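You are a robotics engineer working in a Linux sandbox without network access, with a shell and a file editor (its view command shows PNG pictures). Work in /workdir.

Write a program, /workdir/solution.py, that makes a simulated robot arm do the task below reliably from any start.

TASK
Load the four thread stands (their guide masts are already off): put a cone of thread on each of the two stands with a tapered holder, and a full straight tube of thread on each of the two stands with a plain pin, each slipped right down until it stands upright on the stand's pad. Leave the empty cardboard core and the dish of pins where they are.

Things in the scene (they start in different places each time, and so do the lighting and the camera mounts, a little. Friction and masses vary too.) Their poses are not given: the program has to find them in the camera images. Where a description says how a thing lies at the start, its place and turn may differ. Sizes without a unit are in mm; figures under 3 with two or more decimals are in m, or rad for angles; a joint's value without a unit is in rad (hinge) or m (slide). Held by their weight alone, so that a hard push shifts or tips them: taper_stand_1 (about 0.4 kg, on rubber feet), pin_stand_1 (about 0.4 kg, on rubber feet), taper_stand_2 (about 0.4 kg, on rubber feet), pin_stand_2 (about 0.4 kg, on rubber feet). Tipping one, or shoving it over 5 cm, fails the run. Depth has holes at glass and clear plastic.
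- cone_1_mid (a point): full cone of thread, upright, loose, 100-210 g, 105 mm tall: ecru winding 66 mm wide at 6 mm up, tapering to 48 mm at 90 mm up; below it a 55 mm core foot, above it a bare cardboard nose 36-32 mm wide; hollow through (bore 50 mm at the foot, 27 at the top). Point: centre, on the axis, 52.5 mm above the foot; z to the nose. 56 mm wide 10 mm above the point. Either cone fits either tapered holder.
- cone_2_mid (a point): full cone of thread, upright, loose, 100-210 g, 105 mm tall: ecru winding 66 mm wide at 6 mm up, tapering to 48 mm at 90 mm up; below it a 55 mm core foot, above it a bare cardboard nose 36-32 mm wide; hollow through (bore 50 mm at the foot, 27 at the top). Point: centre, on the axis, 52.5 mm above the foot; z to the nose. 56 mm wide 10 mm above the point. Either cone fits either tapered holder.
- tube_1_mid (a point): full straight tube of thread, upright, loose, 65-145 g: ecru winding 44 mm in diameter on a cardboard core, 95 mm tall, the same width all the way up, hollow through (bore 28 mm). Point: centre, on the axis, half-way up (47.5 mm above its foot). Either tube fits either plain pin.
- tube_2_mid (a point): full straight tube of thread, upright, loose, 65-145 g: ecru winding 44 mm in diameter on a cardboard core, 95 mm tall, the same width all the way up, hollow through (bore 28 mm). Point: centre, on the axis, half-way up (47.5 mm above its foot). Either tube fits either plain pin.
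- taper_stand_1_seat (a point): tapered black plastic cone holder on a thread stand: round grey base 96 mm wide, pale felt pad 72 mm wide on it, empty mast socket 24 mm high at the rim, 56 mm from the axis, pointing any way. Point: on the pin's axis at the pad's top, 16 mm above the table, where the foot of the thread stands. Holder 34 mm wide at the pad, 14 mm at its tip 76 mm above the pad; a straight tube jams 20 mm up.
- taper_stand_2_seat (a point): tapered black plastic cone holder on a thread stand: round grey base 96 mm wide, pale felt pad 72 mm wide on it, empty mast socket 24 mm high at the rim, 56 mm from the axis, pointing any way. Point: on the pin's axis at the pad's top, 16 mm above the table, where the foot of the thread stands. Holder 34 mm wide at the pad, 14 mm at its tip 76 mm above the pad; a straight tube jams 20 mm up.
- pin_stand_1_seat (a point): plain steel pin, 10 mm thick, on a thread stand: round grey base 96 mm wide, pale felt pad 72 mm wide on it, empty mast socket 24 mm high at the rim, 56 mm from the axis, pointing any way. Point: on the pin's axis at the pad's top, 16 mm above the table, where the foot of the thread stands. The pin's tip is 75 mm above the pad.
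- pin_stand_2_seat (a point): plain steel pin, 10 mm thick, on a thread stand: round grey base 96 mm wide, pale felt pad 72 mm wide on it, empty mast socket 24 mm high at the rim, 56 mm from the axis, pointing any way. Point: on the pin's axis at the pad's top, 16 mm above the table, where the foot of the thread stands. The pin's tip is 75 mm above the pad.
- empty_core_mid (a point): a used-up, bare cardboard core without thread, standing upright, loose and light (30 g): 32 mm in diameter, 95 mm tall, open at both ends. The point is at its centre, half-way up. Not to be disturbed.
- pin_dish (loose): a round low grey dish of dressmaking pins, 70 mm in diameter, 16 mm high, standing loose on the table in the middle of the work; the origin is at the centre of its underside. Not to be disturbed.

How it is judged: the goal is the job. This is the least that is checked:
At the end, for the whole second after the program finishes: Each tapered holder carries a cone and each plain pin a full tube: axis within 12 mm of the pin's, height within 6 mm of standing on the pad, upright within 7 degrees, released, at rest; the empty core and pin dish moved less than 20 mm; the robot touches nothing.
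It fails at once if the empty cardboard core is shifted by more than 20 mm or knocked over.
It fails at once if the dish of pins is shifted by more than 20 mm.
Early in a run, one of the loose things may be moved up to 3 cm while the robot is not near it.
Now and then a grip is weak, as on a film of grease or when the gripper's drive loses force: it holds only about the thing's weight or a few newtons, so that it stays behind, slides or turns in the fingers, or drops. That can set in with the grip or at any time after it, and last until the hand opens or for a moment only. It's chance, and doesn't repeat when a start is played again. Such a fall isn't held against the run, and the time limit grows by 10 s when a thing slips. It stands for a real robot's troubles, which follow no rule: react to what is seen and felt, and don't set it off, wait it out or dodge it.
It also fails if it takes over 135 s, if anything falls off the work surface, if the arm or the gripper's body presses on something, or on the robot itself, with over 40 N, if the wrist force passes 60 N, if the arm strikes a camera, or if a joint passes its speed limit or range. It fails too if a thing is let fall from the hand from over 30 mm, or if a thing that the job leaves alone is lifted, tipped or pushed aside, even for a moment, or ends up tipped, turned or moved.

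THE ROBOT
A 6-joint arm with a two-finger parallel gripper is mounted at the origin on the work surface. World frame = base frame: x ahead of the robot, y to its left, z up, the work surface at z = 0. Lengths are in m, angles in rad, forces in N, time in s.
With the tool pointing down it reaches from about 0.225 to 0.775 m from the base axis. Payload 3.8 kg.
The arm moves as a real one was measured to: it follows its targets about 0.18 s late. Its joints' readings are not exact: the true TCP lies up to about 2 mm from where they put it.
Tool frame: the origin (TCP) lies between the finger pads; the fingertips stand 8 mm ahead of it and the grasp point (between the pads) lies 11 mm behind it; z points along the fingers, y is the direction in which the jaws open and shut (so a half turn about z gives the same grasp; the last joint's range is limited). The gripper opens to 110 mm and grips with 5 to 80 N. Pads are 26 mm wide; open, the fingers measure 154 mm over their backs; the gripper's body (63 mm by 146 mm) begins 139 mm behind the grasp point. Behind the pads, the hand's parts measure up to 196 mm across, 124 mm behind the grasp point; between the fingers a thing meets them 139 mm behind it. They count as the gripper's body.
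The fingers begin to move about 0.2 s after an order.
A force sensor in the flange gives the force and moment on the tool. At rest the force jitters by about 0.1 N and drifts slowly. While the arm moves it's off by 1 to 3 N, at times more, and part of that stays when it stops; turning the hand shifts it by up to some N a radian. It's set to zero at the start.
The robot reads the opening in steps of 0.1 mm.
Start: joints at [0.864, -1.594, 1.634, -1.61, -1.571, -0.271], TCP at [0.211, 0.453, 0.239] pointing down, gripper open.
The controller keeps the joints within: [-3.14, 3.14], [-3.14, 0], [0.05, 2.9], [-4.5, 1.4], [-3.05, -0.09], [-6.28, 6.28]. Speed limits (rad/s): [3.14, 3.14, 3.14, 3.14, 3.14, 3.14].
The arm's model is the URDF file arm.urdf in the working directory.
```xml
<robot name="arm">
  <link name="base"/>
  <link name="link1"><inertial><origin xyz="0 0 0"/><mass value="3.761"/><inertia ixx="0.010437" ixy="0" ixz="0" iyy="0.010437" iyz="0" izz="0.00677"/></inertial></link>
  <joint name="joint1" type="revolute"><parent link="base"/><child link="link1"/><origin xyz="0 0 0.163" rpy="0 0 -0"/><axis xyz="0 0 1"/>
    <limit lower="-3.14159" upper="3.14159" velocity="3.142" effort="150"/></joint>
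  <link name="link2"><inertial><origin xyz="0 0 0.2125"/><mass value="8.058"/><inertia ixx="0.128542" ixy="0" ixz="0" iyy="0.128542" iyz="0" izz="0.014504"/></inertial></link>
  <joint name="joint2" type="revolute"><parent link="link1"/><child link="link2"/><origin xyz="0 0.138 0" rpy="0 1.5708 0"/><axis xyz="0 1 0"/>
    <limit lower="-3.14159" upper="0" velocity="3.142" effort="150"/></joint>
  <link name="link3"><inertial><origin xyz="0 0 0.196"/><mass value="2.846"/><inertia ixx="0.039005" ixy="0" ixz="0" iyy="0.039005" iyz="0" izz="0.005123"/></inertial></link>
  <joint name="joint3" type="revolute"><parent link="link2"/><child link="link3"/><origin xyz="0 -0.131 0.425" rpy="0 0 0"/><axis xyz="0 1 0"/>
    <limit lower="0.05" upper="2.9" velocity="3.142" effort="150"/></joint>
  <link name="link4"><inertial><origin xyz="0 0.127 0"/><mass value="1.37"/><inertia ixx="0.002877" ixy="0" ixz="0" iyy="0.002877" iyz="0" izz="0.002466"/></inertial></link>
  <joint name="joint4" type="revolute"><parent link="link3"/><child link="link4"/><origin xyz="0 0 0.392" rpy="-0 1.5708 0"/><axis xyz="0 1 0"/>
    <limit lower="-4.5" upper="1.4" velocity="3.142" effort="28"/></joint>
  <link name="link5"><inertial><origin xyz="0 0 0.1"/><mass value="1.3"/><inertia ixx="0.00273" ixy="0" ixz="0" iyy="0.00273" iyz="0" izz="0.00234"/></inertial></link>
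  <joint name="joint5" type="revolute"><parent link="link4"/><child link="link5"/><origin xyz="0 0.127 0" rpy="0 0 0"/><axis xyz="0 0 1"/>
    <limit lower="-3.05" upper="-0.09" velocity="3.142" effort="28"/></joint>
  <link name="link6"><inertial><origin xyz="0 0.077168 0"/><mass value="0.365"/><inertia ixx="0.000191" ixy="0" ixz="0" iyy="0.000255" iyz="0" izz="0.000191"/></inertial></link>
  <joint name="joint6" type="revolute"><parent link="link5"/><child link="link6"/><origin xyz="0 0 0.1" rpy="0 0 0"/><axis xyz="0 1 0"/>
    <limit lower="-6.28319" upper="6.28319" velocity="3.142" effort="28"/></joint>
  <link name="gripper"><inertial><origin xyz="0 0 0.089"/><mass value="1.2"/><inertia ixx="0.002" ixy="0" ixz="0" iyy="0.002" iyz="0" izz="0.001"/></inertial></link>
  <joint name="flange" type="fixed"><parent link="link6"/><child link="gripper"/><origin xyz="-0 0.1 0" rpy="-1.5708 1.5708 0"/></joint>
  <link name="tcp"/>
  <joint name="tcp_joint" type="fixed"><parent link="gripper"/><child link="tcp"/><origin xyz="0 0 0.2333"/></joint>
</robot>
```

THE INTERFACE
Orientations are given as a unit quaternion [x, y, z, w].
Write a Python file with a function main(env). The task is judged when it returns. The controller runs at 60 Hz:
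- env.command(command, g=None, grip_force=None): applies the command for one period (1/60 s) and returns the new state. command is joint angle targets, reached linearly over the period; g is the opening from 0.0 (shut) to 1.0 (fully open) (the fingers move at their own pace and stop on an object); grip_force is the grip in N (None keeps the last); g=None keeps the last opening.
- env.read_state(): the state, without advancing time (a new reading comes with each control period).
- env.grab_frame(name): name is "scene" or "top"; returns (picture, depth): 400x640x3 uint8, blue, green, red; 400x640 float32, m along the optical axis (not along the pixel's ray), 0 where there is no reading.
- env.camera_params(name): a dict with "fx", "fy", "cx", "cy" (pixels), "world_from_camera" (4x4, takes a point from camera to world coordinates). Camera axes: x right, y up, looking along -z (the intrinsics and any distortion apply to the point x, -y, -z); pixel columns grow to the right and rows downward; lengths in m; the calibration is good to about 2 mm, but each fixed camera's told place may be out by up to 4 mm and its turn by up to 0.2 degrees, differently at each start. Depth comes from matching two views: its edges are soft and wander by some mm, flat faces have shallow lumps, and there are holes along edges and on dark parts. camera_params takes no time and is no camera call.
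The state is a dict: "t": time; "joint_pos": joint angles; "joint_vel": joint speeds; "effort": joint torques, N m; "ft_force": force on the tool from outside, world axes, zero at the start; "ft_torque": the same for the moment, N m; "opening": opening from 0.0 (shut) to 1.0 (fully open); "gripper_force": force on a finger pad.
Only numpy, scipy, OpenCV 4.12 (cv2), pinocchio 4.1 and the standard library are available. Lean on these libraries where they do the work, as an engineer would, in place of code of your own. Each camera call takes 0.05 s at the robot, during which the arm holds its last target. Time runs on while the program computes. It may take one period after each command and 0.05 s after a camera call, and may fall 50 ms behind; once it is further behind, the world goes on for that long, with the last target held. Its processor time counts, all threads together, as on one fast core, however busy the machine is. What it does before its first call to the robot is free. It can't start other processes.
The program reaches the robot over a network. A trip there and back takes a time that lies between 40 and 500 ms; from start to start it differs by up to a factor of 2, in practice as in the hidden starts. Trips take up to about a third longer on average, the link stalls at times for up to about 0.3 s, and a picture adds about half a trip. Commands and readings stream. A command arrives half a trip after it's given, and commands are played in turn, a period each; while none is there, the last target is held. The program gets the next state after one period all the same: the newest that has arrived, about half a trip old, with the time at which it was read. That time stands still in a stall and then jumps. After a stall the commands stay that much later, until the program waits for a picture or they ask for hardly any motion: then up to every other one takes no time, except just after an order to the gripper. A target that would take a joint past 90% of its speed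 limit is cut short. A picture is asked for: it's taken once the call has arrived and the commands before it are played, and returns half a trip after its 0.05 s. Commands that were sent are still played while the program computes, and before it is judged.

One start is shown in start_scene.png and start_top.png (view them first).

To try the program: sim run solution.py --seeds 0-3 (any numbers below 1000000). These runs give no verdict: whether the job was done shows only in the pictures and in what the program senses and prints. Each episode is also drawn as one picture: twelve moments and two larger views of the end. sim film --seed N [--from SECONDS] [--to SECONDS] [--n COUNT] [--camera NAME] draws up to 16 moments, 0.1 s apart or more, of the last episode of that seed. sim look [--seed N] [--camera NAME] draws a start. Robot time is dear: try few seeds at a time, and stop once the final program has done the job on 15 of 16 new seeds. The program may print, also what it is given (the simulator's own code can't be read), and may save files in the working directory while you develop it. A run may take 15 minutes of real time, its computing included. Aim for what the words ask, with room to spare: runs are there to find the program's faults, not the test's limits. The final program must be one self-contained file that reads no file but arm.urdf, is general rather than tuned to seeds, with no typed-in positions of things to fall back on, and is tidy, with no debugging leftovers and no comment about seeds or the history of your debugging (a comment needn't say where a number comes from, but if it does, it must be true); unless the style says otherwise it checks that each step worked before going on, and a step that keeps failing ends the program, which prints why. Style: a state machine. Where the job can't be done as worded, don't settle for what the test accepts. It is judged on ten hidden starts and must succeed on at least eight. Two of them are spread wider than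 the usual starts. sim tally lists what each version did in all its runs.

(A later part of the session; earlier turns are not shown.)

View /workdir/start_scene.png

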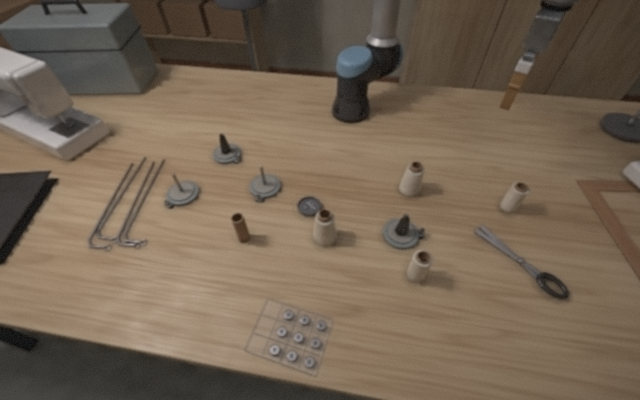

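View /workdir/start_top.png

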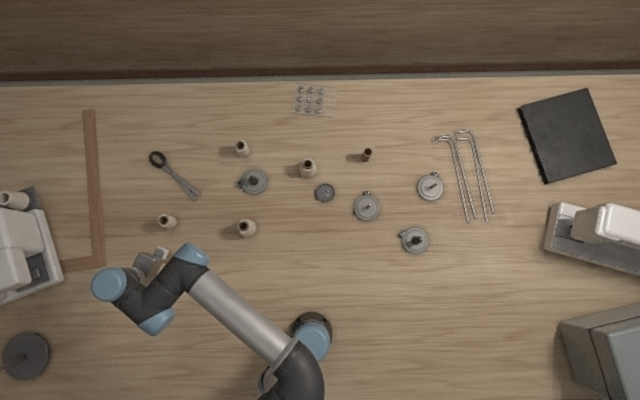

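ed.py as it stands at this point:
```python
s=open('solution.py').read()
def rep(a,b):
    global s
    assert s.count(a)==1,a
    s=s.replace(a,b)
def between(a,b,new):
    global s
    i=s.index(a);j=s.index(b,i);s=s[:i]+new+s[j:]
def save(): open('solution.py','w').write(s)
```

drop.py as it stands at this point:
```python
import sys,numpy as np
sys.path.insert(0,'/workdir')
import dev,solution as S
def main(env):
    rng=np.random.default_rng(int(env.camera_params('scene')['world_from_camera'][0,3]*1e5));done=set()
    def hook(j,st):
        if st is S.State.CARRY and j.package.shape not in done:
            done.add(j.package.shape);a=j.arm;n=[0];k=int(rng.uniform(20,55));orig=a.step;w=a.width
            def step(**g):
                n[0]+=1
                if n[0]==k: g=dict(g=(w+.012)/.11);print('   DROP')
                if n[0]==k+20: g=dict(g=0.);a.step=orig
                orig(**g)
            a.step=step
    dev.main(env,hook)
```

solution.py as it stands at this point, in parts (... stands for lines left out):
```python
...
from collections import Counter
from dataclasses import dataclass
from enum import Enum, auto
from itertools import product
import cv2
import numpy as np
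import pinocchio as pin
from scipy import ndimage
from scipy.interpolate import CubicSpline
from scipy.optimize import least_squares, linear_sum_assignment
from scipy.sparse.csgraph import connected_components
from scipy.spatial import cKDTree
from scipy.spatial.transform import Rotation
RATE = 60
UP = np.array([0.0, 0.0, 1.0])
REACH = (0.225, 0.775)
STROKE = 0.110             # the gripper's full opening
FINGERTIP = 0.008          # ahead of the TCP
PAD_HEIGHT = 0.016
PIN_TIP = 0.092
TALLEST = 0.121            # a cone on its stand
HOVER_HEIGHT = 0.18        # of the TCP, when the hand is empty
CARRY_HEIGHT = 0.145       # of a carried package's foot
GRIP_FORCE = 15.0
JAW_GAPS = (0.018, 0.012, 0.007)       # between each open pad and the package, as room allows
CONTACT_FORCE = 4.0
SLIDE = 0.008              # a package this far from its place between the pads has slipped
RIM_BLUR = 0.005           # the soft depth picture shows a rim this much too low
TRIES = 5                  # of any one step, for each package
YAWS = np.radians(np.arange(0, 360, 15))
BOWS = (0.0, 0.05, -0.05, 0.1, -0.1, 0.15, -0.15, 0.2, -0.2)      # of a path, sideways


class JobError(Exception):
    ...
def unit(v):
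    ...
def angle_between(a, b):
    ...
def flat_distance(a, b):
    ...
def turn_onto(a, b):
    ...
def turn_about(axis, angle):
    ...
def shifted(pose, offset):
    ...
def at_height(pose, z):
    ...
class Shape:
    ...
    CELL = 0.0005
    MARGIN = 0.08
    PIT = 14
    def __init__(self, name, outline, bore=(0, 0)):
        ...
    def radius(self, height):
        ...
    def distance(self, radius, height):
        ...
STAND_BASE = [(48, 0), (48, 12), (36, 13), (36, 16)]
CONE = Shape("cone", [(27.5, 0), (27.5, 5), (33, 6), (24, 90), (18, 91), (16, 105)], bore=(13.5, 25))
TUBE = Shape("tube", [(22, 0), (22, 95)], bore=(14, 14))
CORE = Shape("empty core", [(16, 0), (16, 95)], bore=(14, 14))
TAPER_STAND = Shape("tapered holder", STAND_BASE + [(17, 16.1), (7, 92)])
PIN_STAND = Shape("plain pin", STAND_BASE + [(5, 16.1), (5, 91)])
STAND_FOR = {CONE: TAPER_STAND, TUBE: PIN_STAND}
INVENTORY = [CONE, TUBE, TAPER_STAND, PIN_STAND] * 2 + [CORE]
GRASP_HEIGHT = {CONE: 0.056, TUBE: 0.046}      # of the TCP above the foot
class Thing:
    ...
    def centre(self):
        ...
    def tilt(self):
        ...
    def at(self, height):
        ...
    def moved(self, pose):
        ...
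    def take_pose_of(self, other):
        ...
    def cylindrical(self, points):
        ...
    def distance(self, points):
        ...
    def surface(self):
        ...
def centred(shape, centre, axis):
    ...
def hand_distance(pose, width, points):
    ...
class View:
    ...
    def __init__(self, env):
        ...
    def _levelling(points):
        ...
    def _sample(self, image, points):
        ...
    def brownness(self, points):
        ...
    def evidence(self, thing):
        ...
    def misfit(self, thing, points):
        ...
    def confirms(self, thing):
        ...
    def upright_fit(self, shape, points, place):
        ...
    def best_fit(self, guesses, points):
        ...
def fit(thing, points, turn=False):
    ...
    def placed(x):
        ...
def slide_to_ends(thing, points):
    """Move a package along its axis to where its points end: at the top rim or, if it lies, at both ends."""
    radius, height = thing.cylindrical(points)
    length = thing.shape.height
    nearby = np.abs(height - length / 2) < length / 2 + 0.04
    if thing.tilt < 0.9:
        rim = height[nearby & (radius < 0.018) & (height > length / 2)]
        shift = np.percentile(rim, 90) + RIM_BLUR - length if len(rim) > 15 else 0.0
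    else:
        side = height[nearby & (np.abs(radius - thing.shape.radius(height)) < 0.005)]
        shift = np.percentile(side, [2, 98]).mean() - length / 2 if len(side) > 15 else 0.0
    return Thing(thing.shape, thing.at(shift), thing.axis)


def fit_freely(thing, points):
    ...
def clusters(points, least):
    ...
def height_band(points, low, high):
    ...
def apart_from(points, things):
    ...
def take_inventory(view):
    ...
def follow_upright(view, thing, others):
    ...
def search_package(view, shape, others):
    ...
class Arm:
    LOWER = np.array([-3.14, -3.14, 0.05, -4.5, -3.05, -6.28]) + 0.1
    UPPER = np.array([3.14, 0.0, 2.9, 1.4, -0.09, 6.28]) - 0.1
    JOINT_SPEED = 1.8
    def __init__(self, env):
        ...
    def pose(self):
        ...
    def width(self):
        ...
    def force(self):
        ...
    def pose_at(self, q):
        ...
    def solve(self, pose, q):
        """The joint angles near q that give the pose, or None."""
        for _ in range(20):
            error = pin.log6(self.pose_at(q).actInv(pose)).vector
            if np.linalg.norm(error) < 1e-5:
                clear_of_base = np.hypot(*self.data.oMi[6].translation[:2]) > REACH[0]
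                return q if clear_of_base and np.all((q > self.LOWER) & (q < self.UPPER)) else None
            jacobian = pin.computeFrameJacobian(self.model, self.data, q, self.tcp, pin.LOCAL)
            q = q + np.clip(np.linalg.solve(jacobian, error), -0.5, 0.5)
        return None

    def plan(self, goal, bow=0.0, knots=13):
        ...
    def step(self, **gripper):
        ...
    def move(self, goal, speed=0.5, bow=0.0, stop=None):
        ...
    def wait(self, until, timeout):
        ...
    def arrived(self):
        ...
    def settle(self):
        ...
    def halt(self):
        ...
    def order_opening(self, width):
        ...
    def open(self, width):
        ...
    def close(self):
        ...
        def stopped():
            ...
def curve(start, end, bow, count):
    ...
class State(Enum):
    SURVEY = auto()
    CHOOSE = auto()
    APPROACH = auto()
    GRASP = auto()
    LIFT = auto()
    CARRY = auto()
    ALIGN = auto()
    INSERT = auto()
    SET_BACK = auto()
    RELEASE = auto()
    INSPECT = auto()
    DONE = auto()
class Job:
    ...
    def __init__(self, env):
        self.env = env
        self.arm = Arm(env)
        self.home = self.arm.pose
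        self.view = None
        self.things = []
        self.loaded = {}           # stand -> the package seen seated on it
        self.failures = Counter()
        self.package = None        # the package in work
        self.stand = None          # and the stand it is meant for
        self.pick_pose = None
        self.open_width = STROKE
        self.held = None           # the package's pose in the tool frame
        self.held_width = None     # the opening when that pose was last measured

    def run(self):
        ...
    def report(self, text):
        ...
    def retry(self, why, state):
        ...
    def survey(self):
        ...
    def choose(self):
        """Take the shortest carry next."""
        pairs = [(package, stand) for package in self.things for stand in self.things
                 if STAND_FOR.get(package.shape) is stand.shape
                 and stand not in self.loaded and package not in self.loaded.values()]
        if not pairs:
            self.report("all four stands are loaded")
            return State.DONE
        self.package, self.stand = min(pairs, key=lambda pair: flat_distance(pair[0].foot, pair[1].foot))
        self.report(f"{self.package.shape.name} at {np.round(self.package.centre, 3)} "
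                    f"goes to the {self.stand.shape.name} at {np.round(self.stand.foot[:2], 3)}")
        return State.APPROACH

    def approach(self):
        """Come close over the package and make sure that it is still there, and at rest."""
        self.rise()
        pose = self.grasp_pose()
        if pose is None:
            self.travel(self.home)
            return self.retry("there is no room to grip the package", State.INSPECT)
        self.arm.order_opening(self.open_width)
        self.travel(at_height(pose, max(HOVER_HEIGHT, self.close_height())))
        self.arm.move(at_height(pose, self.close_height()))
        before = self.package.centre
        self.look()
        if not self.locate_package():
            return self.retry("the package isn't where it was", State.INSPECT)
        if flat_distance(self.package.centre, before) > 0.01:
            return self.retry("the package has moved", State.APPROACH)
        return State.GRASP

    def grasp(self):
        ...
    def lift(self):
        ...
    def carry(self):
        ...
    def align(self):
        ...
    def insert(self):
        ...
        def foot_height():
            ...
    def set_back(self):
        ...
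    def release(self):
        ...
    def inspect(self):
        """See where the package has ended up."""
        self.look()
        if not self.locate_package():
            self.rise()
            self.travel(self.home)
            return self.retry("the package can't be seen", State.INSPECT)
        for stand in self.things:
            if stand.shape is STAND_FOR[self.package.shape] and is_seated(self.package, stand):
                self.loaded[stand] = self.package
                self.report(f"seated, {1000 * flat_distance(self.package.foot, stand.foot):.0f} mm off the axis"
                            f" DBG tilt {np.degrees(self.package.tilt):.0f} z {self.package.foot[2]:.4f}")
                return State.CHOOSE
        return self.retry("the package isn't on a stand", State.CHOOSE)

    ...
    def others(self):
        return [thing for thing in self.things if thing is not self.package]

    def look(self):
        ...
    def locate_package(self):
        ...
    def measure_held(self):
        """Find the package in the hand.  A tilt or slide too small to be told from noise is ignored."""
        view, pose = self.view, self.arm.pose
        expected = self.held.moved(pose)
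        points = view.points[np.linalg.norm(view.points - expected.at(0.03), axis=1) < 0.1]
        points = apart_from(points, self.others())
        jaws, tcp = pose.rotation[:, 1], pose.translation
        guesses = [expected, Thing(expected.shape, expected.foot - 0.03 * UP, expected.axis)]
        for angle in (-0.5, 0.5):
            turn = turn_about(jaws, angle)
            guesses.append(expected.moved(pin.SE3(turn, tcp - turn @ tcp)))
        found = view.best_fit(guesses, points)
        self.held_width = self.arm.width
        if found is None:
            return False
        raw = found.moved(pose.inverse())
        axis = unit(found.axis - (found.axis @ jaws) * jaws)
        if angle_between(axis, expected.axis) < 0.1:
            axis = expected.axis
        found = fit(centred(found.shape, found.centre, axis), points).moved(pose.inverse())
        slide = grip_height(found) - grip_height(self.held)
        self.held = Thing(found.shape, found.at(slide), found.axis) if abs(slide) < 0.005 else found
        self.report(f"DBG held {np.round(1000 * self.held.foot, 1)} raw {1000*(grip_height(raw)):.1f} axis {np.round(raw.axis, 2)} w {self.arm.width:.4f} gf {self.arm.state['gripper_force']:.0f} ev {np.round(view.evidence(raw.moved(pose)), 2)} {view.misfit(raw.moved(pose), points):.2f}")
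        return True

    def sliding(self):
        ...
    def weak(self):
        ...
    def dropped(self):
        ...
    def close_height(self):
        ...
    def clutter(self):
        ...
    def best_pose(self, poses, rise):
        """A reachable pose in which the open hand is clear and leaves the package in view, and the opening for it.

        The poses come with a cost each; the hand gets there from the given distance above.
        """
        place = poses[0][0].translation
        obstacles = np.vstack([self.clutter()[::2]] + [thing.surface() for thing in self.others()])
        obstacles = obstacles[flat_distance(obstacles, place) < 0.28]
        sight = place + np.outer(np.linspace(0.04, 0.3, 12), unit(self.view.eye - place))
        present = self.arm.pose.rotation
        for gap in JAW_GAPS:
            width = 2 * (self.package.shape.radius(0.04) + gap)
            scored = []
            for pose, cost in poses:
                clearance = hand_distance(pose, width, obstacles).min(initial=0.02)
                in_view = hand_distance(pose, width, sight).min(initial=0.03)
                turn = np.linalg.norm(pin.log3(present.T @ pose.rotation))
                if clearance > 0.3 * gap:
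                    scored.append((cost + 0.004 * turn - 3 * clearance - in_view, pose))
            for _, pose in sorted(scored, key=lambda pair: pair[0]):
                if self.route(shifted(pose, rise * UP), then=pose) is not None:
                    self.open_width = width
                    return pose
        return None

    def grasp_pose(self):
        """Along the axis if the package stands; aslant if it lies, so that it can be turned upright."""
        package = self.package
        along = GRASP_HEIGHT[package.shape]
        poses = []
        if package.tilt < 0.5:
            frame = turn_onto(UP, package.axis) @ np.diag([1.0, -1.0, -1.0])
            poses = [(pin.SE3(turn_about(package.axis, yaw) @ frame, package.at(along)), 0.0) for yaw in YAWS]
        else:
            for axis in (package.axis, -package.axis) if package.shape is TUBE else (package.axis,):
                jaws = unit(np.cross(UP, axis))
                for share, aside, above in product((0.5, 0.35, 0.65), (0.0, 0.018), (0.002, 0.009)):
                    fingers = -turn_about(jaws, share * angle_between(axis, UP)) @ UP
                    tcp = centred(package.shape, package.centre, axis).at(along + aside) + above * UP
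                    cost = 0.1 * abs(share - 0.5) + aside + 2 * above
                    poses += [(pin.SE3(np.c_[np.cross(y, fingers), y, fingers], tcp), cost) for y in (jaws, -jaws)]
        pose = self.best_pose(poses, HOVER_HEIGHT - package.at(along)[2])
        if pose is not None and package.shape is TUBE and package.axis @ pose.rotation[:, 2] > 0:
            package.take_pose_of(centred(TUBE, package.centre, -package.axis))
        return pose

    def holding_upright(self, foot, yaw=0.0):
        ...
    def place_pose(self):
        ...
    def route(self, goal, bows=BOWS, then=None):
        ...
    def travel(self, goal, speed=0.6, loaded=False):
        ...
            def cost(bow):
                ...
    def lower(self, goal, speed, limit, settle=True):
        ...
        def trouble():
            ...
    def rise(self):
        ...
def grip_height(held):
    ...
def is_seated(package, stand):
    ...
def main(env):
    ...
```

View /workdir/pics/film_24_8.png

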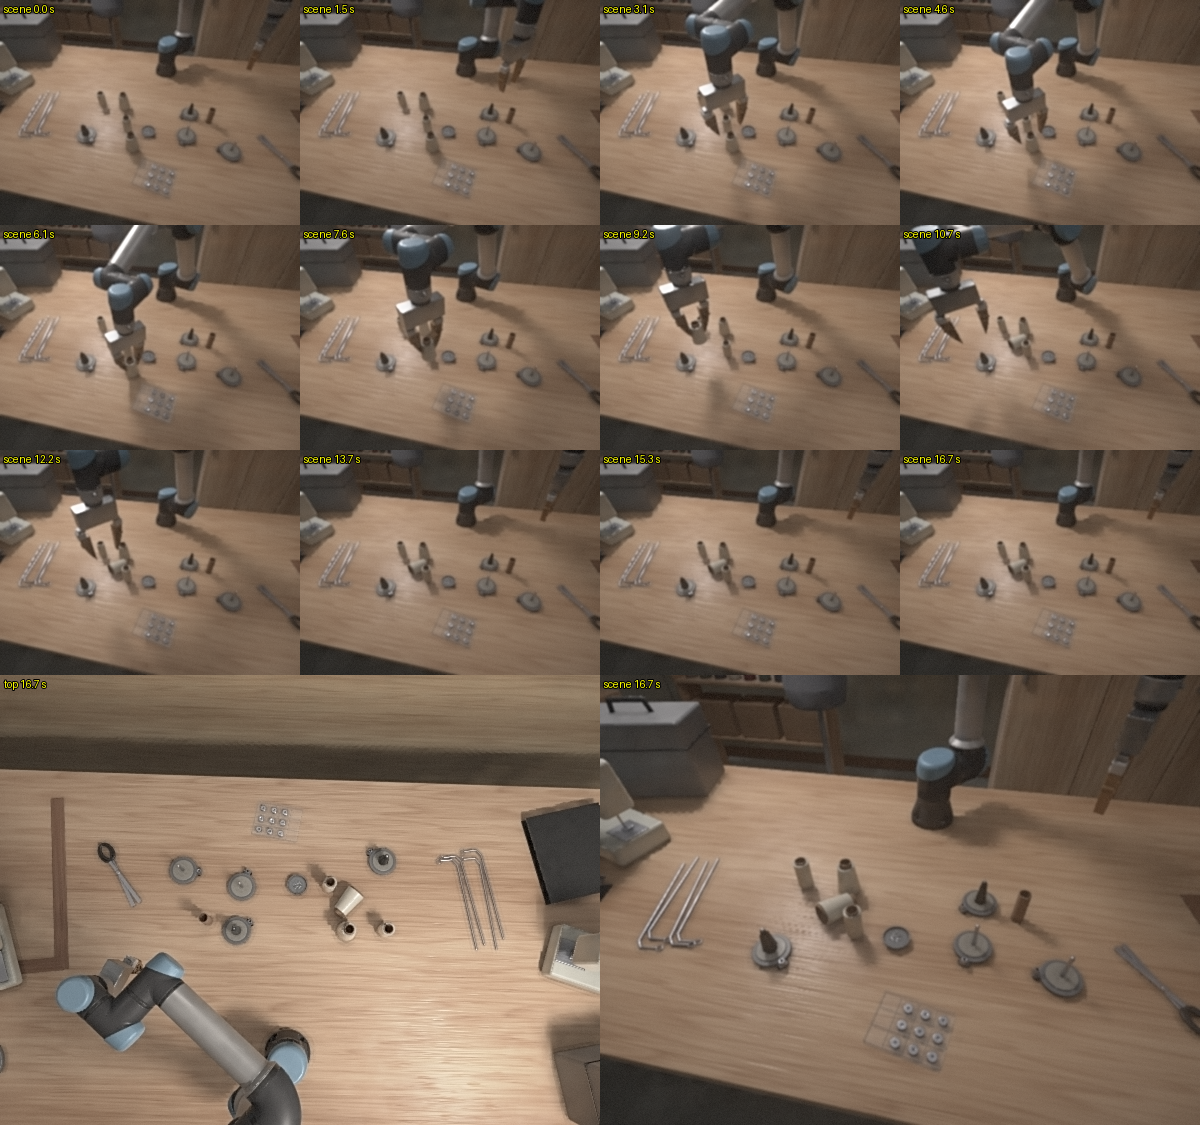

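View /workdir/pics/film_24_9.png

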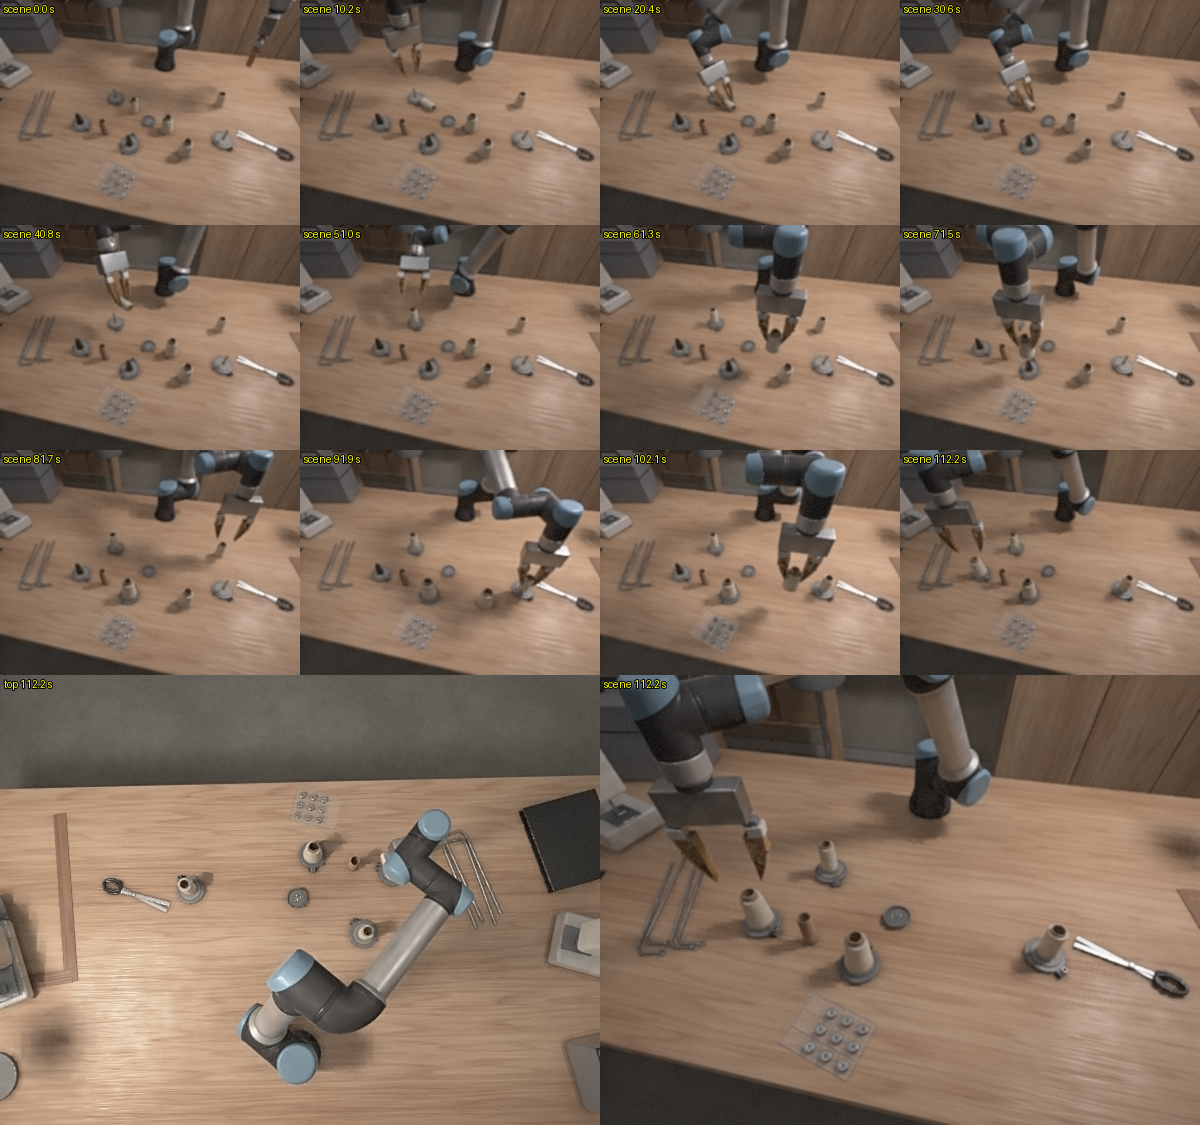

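```bash
cd /workdir; python3 - <<'E'
from ed import *
rep('''        self.failures = Counter()
''','''        self.lost = set()          # packages whose place isn't known
        self.put_off = Counter()   # how often a package couldn't be seen or got at
        self.failures = Counter()
''')
rep('''"""Take the shortest carry next."""''','''"""Take the shortest carry next.  A package that is hidden or hemmed in waits for the others."""''')
rep('''key=lambda pair: flat_distance(pair[0].foot, pair[1].foot))
''','''key=lambda pair: (self.put_off[pair[0]],
                                                                flat_distance(pair[0].foot, pair[1].foot)))
        if self.package in self.lost:
            return State.INSPECT
''')
rep('''            self.travel(self.home)
            return self.retry("there is no room to grip''','''            self.put_off[self.package] += 1
            return self.retry("there is no room to grip''')
rep('''            return self.retry("the package can't be seen", State.INSPECT)
''','''            if self.package in self.lost:
                self.put_off[self.package] += 1
                return self.retry("the package can't be seen", State.CHOOSE)
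            self.lost.add(self.package)
            return self.retry("the package can't be seen", State.INSPECT)
        self.lost.discard(self.package)
''')
rep("if thing is not self.package]","if thing is not self.package and thing not in self.lost]")
rep('''        self.held = Thing(found.shape, found.at(slide), found.axis) if abs(slide) < 0.005 else found
''','''        # The fingers hide the ends of a package that is held level.
        if abs(slide) < 0.005 or expected.tilt > LYING:
            found = Thing(found.shape, found.at(slide), found.axis)
        self.held = found
''')
rep("if thing.tilt < 0.9:","if thing.tilt < LYING:")
rep("RIM_BLUR =","LYING = 0.9                # tilted more than this, a package shows its side and not its top\nRIM_BLUR =")
rep('''                clear_of_base = np.hypot(*self.data.oMi[6].translation[:2]) > REACH[0]
                return q if clear_of_base and''','''                wrist = np.array([self.data.oMi[joint].translation for joint in (4, 5, 6)])
                clear = np.hypot(*wrist[2, :2]) > REACH[0] and wrist[:, 2].min() > TALLEST + 0.06
                return q if clear and''')
rep('''"""The joint angles near q that give the pose, or None."""''','''"""The joint angles near q that give the pose with the wrist clear of base and table, or None."""''')
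rep("product((0.5, 0.35, 0.65),","product((0.5, 0.35, 0.65, 0.25),")
between("        for gap in JAW_GAPS:","    def grasp_pose",'''        scored = []
        for (pose, cost), gap in product(poses, JAW_GAPS):
            width = 2 * (self.package.shape.radius(0.04) + gap)
            clearance = hand_distance(pose, width, obstacles).min(initial=0.025)
            in_view = hand_distance(pose, STROKE / 2, sight).min(initial=0.03)
            turn = np.linalg.norm(pin.log3(present.T @ pose.rotation))
            if clearance > 0.003:
                scored.append((cost + 0.004 * turn - 3 * min(clearance, gap) - clearance - in_view, pose, width))
        for _, pose, width in sorted(scored, key=lambda option: option[0]):
            if self.route(shifted(pose, rise * UP), then=pose) is not None:
                self.open_width = width
                return pose
        return None

''')
rep('''        """A reachable pose in which the open hand is clear and leaves the package in view, and the opening for it.

        The poses come with a cost each; the hand gets there from the given distance above.''','''        """A reachable pose in which the open hand is clear and leaves the package in view, or None.

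        The poses come with a cost each; the hand gets there from the given distance above.
        The opening that goes with the pose is left in open_width.''')
save()
E
sed -i 's/fr=w.fr,/fr=w.fr[-22:],/' dev.py; rm logs/*; sim run drop.py --seeds 7,8,10,11 | grep -v "DBG foot"
```

```text
seed 7: ran (111.12 s, 1.24 s of it while the program computed)
  peaks (forces smoothed over 0.04 s; joint_speed as a share of its limit): {'wrist_N': 19.96, 'joint_speed': 0.56}
  printed:
       0.0 s  tube at [ 0.522 -0.283  0.048] goes to the plain pin at [ 0.583 -0.378]
       7.2 s  DBG held [-0.7  3.  46. ] raw 46.3 axis [-0.05  0.02 -1.  ] w 0.0434 gf 15 ev [0.91 0.06] 2.15
       8.7 s  DBG held [-1.  3. 46.] raw 45.3 axis [ 0.    0.03 -1.  ] w 0.0434 gf 15 ev [0.87 0.06] 1.49
       DROP
      10.1 s  the package slipped from the hand
      11.0 s  the package isn't on a stand
      11.0 s  tube at [ 0.53  -0.241  0.021] goes to the plain pin at [ 0.582 -0.379]
      17.6 s  DBG held [-38.3   2.   25.6] raw 62.9 axis [ 0.85 -0.15 -0.51] w 0.0432 gf 15 ev [0.47 0.19] 2.57
      19.3 s  DBG held [-39.    2.3  24.5] raw 62.3 axis [ 0.82 -0.06 -0.57] w 0.0432 gf 15 ev [0.44 0.17] 2.14
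      22.8 s  DBG held [-41.8  -3.3  20. ] raw 42.7 axis [ 0.86  0.08 -0.5 ] w 0.0432 gf 15 ev [0.82 0.06] 1.68
      29.5 s  seated, 3 mm off the axis DBG tilt 3 z 0.0179
      29.5 s  tube at [0.45  0.329 0.048] goes to the plain pin at [0.644 0.214]
      36.7 s  DBG held [ 0.5 -3.8 46. ] raw 46.5 axis [ 0.02 -0.02 -1.  ] w 0.0430 gf 15 ev [0.88 0.07] 1.72
      38.2 s  DBG held [ 0.9 -3.  46. ] raw 45.0 axis [ 0.03 -0.05 -1.  ] w 0.0430 gf 15 ev [0.86 0.08] 1.57
      40.2 s  DBG held [ 0.5 -3.1 46. ] raw 45.9 axis [ 0.01  0.01 -1.  ] w 0.0430 gf 15 ev [0.86 0.05] 1.53
      47.0 s  seated, 3 mm off the axis DBG tilt 1 z 0.0172
      47.0 s  cone at [0.554 0.106 0.052] goes to the tapered holder at [ 0.492 -0.128]
      52.4 s  DBG held [ 0.3 -3.6 56. ] raw 58.6 axis [-0.02 -0.03 -1.  ] w 0.0553 gf 15 ev [0.94 0.02] 2.00
      53.8 s  DBG held [-0.4 -3.1 56. ] raw 57.6 axis [ 0.01 -0.03 -1.  ] w 0.0553 gf 15 ev [0.9  0.02] 1.06
       DROP
      56.9 s  the package slipped from the hand
      57.7 s  the package isn't on a stand
      57.7 s  cone at [0.301 0.156 0.028] goes to the tapered holder at [ 0.492 -0.129]
      66.0 s  DBG held [53.2  1.4 16.8] raw 69.4 axis [-0.94 -0.02 -0.35] w 0.0556 gf 15 ev [0.58 0.14] 3.12
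      67.7 s  DBG held [53.1 -0.2 17.1] raw 72.8 axis [-0.94  0.04 -0.35] w 0.0556 gf 15 ev [0.59 0.12] 2.46
      67.7 s  there is no room for the hand at the stand
      72.3 s  the package isn't on a stand
      72.3 s  cone at [0.298 0.154 0.028] goes to the tapered holder at [ 0.493 -0.129]
      77.7 s  DBG held [52.6  3.6 52. ] raw 77.1 axis [-0.71 -0.02 -0.71] w 0.0510 gf 15 ev [0.84 0.03] 1.93
      79.5 s  DBG held [53.6  2.7 50.9] raw 83.7 axis [-0.72 -0.02 -0.69] w 0.0510 gf 15 ev [0.79 0.09] 1.91
      83.4 s  DBG held [59.3  5.1 55.2] raw 81.1 axis [-0.75 -0.03 -0.66] w 0.0511 gf 15 ev [0.88 0.02] 1.11
      90.1 s  seated, 2 mm off the axis DBG tilt 1 z 0.0161
      90.1 s  cone at [0.506 0.234 0.052] goes to the tapered holder at [ 0.414 -0.28 ]
      97.4 s  DBG held [-0.8  3.  56. ] raw 56.5 axis [-0.05 -0.01 -1.  ] w 0.0544 gf 15 ev [0.94 0.02] 1.55
      98.9 s  DBG held [ 0.3  2.8 56. ] raw 56.1 axis [ 0.   -0.01 -1.  ] w 0.0544 gf 15 ev [0.91 0.06] 1.19
     102.8 s  DBG held [-1.6  3.  56. ] raw 55.2 axis [-0.04  0.02 -1.  ] w 0.0544 gf 15 ev [0.88 0.02] 1.38
     109.4 s  seated, 2 mm off the axis DBG tilt 1 z 0.0159
     109.4 s  all four stands are loaded
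    /workdir/logs/104907.pkl
seed 8: ran (90.22 s, 2.28 s of it while the program computed)
  peaks (forces smoothed over 0.04 s; joint_speed as a share of its limit): {'wrist_N': 16.77, 'joint_speed': 0.5}
  printed:
       0.0 s  cone at [ 0.659 -0.077  0.052] goes to the tapered holder at [ 0.636 -0.321]
       6.6 s  DBG held [-1.  -2.8 56. ] raw 58.4 axis [-0.   -0.01 -1.  ] w 0.0548 gf 15 ev [0.9  0.03] 1.68
       8.0 s  DBG held [ 0.6 -3.8 56. ] raw 54.9 axis [-0.02  0.01 -1.  ] w 0.0548 gf 15 ev [0.92 0.03] 1.24
       DROP
      10.1 s  the package slipped from the hand
      10.8 s  the package isn't on a stand
      10.8 s  cone at [ 0.552 -0.178  0.033] goes to the tapered holder at [ 0.654 -0.315]
      13.8 s  the package has moved
      20.9 s  the package has moved
      30.9 s  the fingers didn't close on the package
      32.6 s  the package isn't on a stand
      32.6 s  cone at [ 0.551 -0.176  0.032] goes to the tapered holder at [ 0.654 -0.316]
      33.9 s  there is no room to grip the package
      34.7 s  there is no room to grip the package
      35.1 s  the package isn't on a stand
      35.1 s  cone at [ 0.406 -0.19   0.052] goes to the tapered holder at [ 0.654 -0.315]
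      41.2 s  DBG held [ 1.5 -3.9 56. ] raw 55.5 axis [-0.   -0.06 -1.  ] w 0.0541 gf 15 ev [0.91 0.01] 1.75
      42.6 s  DBG held [ 1.1 -4.3 56. ] raw 55.3 axis [ 0.03 -0.02 -1.  ] w 0.0541 gf 15 ev [0.87 0.05] 1.51
      44.8 s  DBG held [ 0.8 -4.2 56. ] raw 55.4 axis [ 0.02 -0.07 -1.  ] w 0.0541 gf 15 ev [0.91 0.01] 1.13
      51.1 s  seated, 3 mm off the axis DBG tilt 1 z 0.0163
      51.1 s  tube at [ 0.561 -0.128  0.048] goes to the plain pin at [0.55  0.171]
      56.3 s  DBG held [-0.7 -2.3 46. ] raw 45.0 axis [-0.01 -0.   -1.  ] w 0.0432 gf 15 ev [0.82 0.06] 2.90
      57.8 s  DBG held [-0.7 -3.5 46. ] raw 45.1 axis [-0.01 -0.02 -1.  ] w 0.0432 gf 15 ev [0.79 0.01] 1.45
       DROP
      61.0 s  the package slipped from the hand
      61.8 s  the package isn't on a stand
      61.8 s  tube at [ 0.386 -0.054  0.02 ] goes to the plain pin at [0.552 0.17 ]
      68.2 s  DBG held [-43.3  -3.2  16.1] raw 48.6 axis [ 0.94  0.11 -0.32] w 0.0438 gf 15 ev [0.59 0.01] 2.08
      69.8 s  DBG held [-43.4  -2.5  15.8] raw 56.2 axis [ 0.94  0.06 -0.34] w 0.0438 gf 15 ev [0.56 0.11] 2.70
      69.8 s  there is no room for the hand at the stand
      74.3 s  the package isn't on a stand
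      74.3 s  tube at [ 0.387 -0.056  0.02 ] goes to the plain pin at [0.549 0.171]
      79.5 s  DBG held [-42.1  -2.2  18.6] raw 48.2 axis [ 0.92  0.06 -0.4 ] w 0.0432 gf 15 ev [0.62 0.01] 2.03
      81.0 s  DBG held [-42.2  -0.5  18.1] raw 53.8 axis [ 0.9  -0.06 -0.44] w 0.0432 gf 15 ev [0.53 0.1 ] 2.52
      85.5 s  DBG held [-43.6   1.6  14.6] raw 43.8 axis [ 0.94 -0.04 -0.33] w 0.0432 gf 15 ev [0.46 0.  ] 1.54
      88.8 s  stopped: the arm can't reach [0.549 0.169 0.059]
    /workdir/logs/108705.pkl
seed 10: ran (73.53 s, 0.94 s of it while the program computed)
  peaks (forces smoothed over 0.04 s; joint_speed as a share of its limit): {'wrist_N': 19.34, 'joint_speed': 0.51}
  printed:
       0.0 s  cone at [0.617 0.172 0.052] goes to the tapered holder at [0.608 0.03 ]
       6.2 s  DBG held [ 0.4  5.3 56. ] raw 57.6 axis [-0.   -0.01 -1.  ] w 0.0547 gf 15 ev [0.94 0.02] 1.52
       7.6 s  DBG held [ 0.3  6.1 56. ] raw 57.0 axis [ 0.01 -0.01 -1.  ] w 0.0547 gf 15 ev [0.87 0.04] 1.29
       DROP
       9.1 s  DBG held [ -4.4  30.6 160.2] raw 133.7 axis [ 0.09  0.46 -0.88] w 0.0664 gf 0 ev [0.81 0.06] 3.08
       9.8 s  the package was far off the stand's axis
      10.3 s  the package slipped from the hand
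      11.0 s  the package isn't on a stand
      11.0 s  cone at [0.617 0.058 0.09 ] goes to the tapered holder at [0.608 0.03 ]
      15.9 s  DBG held [20.6  1.  53.6] raw 56.4 axis [-0.42 -0.08 -0.9 ] w 0.0545 gf 15 ev [0.54 0.03] 1.04
      17.1 s  DBG held [19.5 -0.4 54.1] raw 56.7 axis [-0.4  -0.01 -0.92] w 0.0545 gf 15 ev [0.47 0.02] 0.91
      18.7 s  DBG held [21.3  4.  53.3] raw 60.4 axis [-0.4   0.   -0.92] w 0.0545 gf 15 ev [0.9  0.04] 1.29
      24.9 s  seated, 1 mm off the axis DBG tilt 1 z 0.0145
      24.9 s  tube at [0.579 0.323 0.048] goes to the plain pin at [0.422 0.319]
      31.0 s  DBG held [ 0.2  6.2 46. ] raw 46.3 axis [ 0.02  0.04 -1.  ] w 0.0431 gf 15 ev [0.9  0.09] 2.16
      32.4 s  DBG held [ 0.8  5.4 46. ] raw 45.8 axis [ 0.02 -0.01 -1.  ] w 0.0431 gf 15 ev [0.86 0.05] 1.62
       DROP
      33.9 s  the package can't be made out in the hand
      34.2 s  the package slipped from the hand
      35.0 s  seated, 9 mm off the axis DBG tilt 1 z 0.0183
      35.0 s  cone at [ 0.667 -0.16   0.052] goes to the tapered holder at [ 0.472 -0.151]
      41.0 s  DBG held [-0.9  2.3 61.9] raw 62.0 axis [-0.01 -0.04 -1.  ] w 0.0531 gf 15 ev [0.94 0.01] 1.50
      41.0 s  the grip doesn't hold properly
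      43.3 s  the package isn't on a stand
      43.3 s  cone at [ 0.666 -0.157  0.052] goes to the tapered holder at [ 0.471 -0.149]
      47.8 s  DBG held [-1.   2.7 56. ] raw 58.3 axis [-0.03 -0.01 -1.  ] w 0.0536 gf 15 ev [0.93 0.02] 1.54
      49.3 s  DBG held [-0.1  1.7 62.4] raw 62.4 axis [ 0.02  0.02 -1.  ] w 0.0528 gf 15 ev [0.85 0.04] 1.35
      50.9 s  DBG held [ 0.4  1.7 62.4] raw 58.4 axis [ 0.    0.01 -1.  ] w 0.0528 gf 15 ev [0.9  0.01] 1.24
      57.2 s  seated, 1 mm off the axis DBG tilt 2 z 0.0133
      57.2 s  tube at [ 0.4   -0.335  0.048] goes to the plain pin at [ 0.613 -0.286]
      62.5 s  DBG held [ 0.2  3.5 46. ] raw 47.5 axis [-0.    0.03 -1.  ] w 0.0430 gf 15 ev [0.86 0.11] 2.12
      63.9 s  DBG held [ 0.1  2.7 46. ] raw 45.9 axis [ 0.01  0.01 -1.  ] w 0.0430 gf 15 ev [0.86 0.04] 1.52
      65.7 s  DBG held [ 0.   1.7 46. ] raw 45.9 axis [ 0.03  0.01 -1.  ] w 0.0430 gf 15 ev [0.82 0.1 ] 1.63
      72.0 s  seated, 2 mm off the axis DBG tilt 2 z 0.0159
      72.0 s  all four stands are loaded
    /workdir/logs/105975.pkl
seed 11: ran (61.08 s, 1.22 s of it while the program computed)
  peaks (forces smoothed over 0.04 s; joint_speed as a share of its limit): {'wrist_N': 3.15, 'joint_speed': 0.46}
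  printed:
       0.0 s  tube at [0.572 0.127 0.048] goes to the plain pin at [0.697 0.074]
       6.3 s  DBG held [-0.3 -1.4 46. ] raw 46.4 axis [-0.01 -0.03 -1.  ] w 0.0427 gf 15 ev [0.91 0.02] 1.98
       7.7 s  DBG held [-1.3 -1.2 46. ] raw 45.0 axis [ 0.03 -0.02 -1.  ] w 0.0427 gf 15 ev [0.88 0.05] 1.45
       DROP
       9.2 s  the package slipped from the hand
       9.9 s  the package isn't on a stand
       9.9 s  cone at [0.532 0.309 0.052] goes to the tapered holder at [0.334 0.345]
      15.5 s  DBG held [ 0.  -0.9 56. ] raw 58.2 axis [ 0.  0. -1.] w 0.0552 gf 15 ev [0.94 0.02] 1.51
      16.9 s  DBG held [-0.1 -1.6 56. ] raw 55.4 axis [-0.02  0.01 -1.  ] w 0.0552 gf 15 ev [0.95 0.02] 1.12
       DROP
      18.4 s  the package can't be made out in the hand
      18.8 s  the package slipped from the hand
      19.5 s  the package isn't on a stand
      19.5 s  cone at [0.417 0.329 0.034] goes to the tapered holder at [0.335 0.347]
      21.9 s  the package has moved
      29.4 s  the fingers didn't close on the package
      31.3 s  the package isn't on a stand
      31.3 s  cone at [0.577 0.115 0.015] goes to the tapered holder at [ 0.577 -0.011]
      35.7 s  the fingers didn't close on the package
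      37.6 s  the package isn't on a stand
      37.6 s  cone at [0.574 0.113 0.016] goes to the tapered holder at [ 0.576 -0.011]
      38.9 s  the package has moved
      43.4 s  the package has moved
      51.1 s  the fingers didn't close on the package
      53.0 s  the package isn't on a stand
      53.0 s  cone at [0.574 0.112 0.015] goes to the tapered holder at [ 0.577 -0.011]
      57.5 s  the fingers didn't close on the package
      59.4 s  stopped: the package isn't on a stand, 5 times
    /workdir/logs/105131.pkl
seed 7 drawn, picture: /workdir/pics/film_28_7.png
seed 8 drawn, picture: /workdir/pics/film_28_8.png
seed 10 drawn, picture: /workdir/pics/film_28_10.png
seed 11 drawn, picture: /workdir/pics/film_28_11.png
4 run
```

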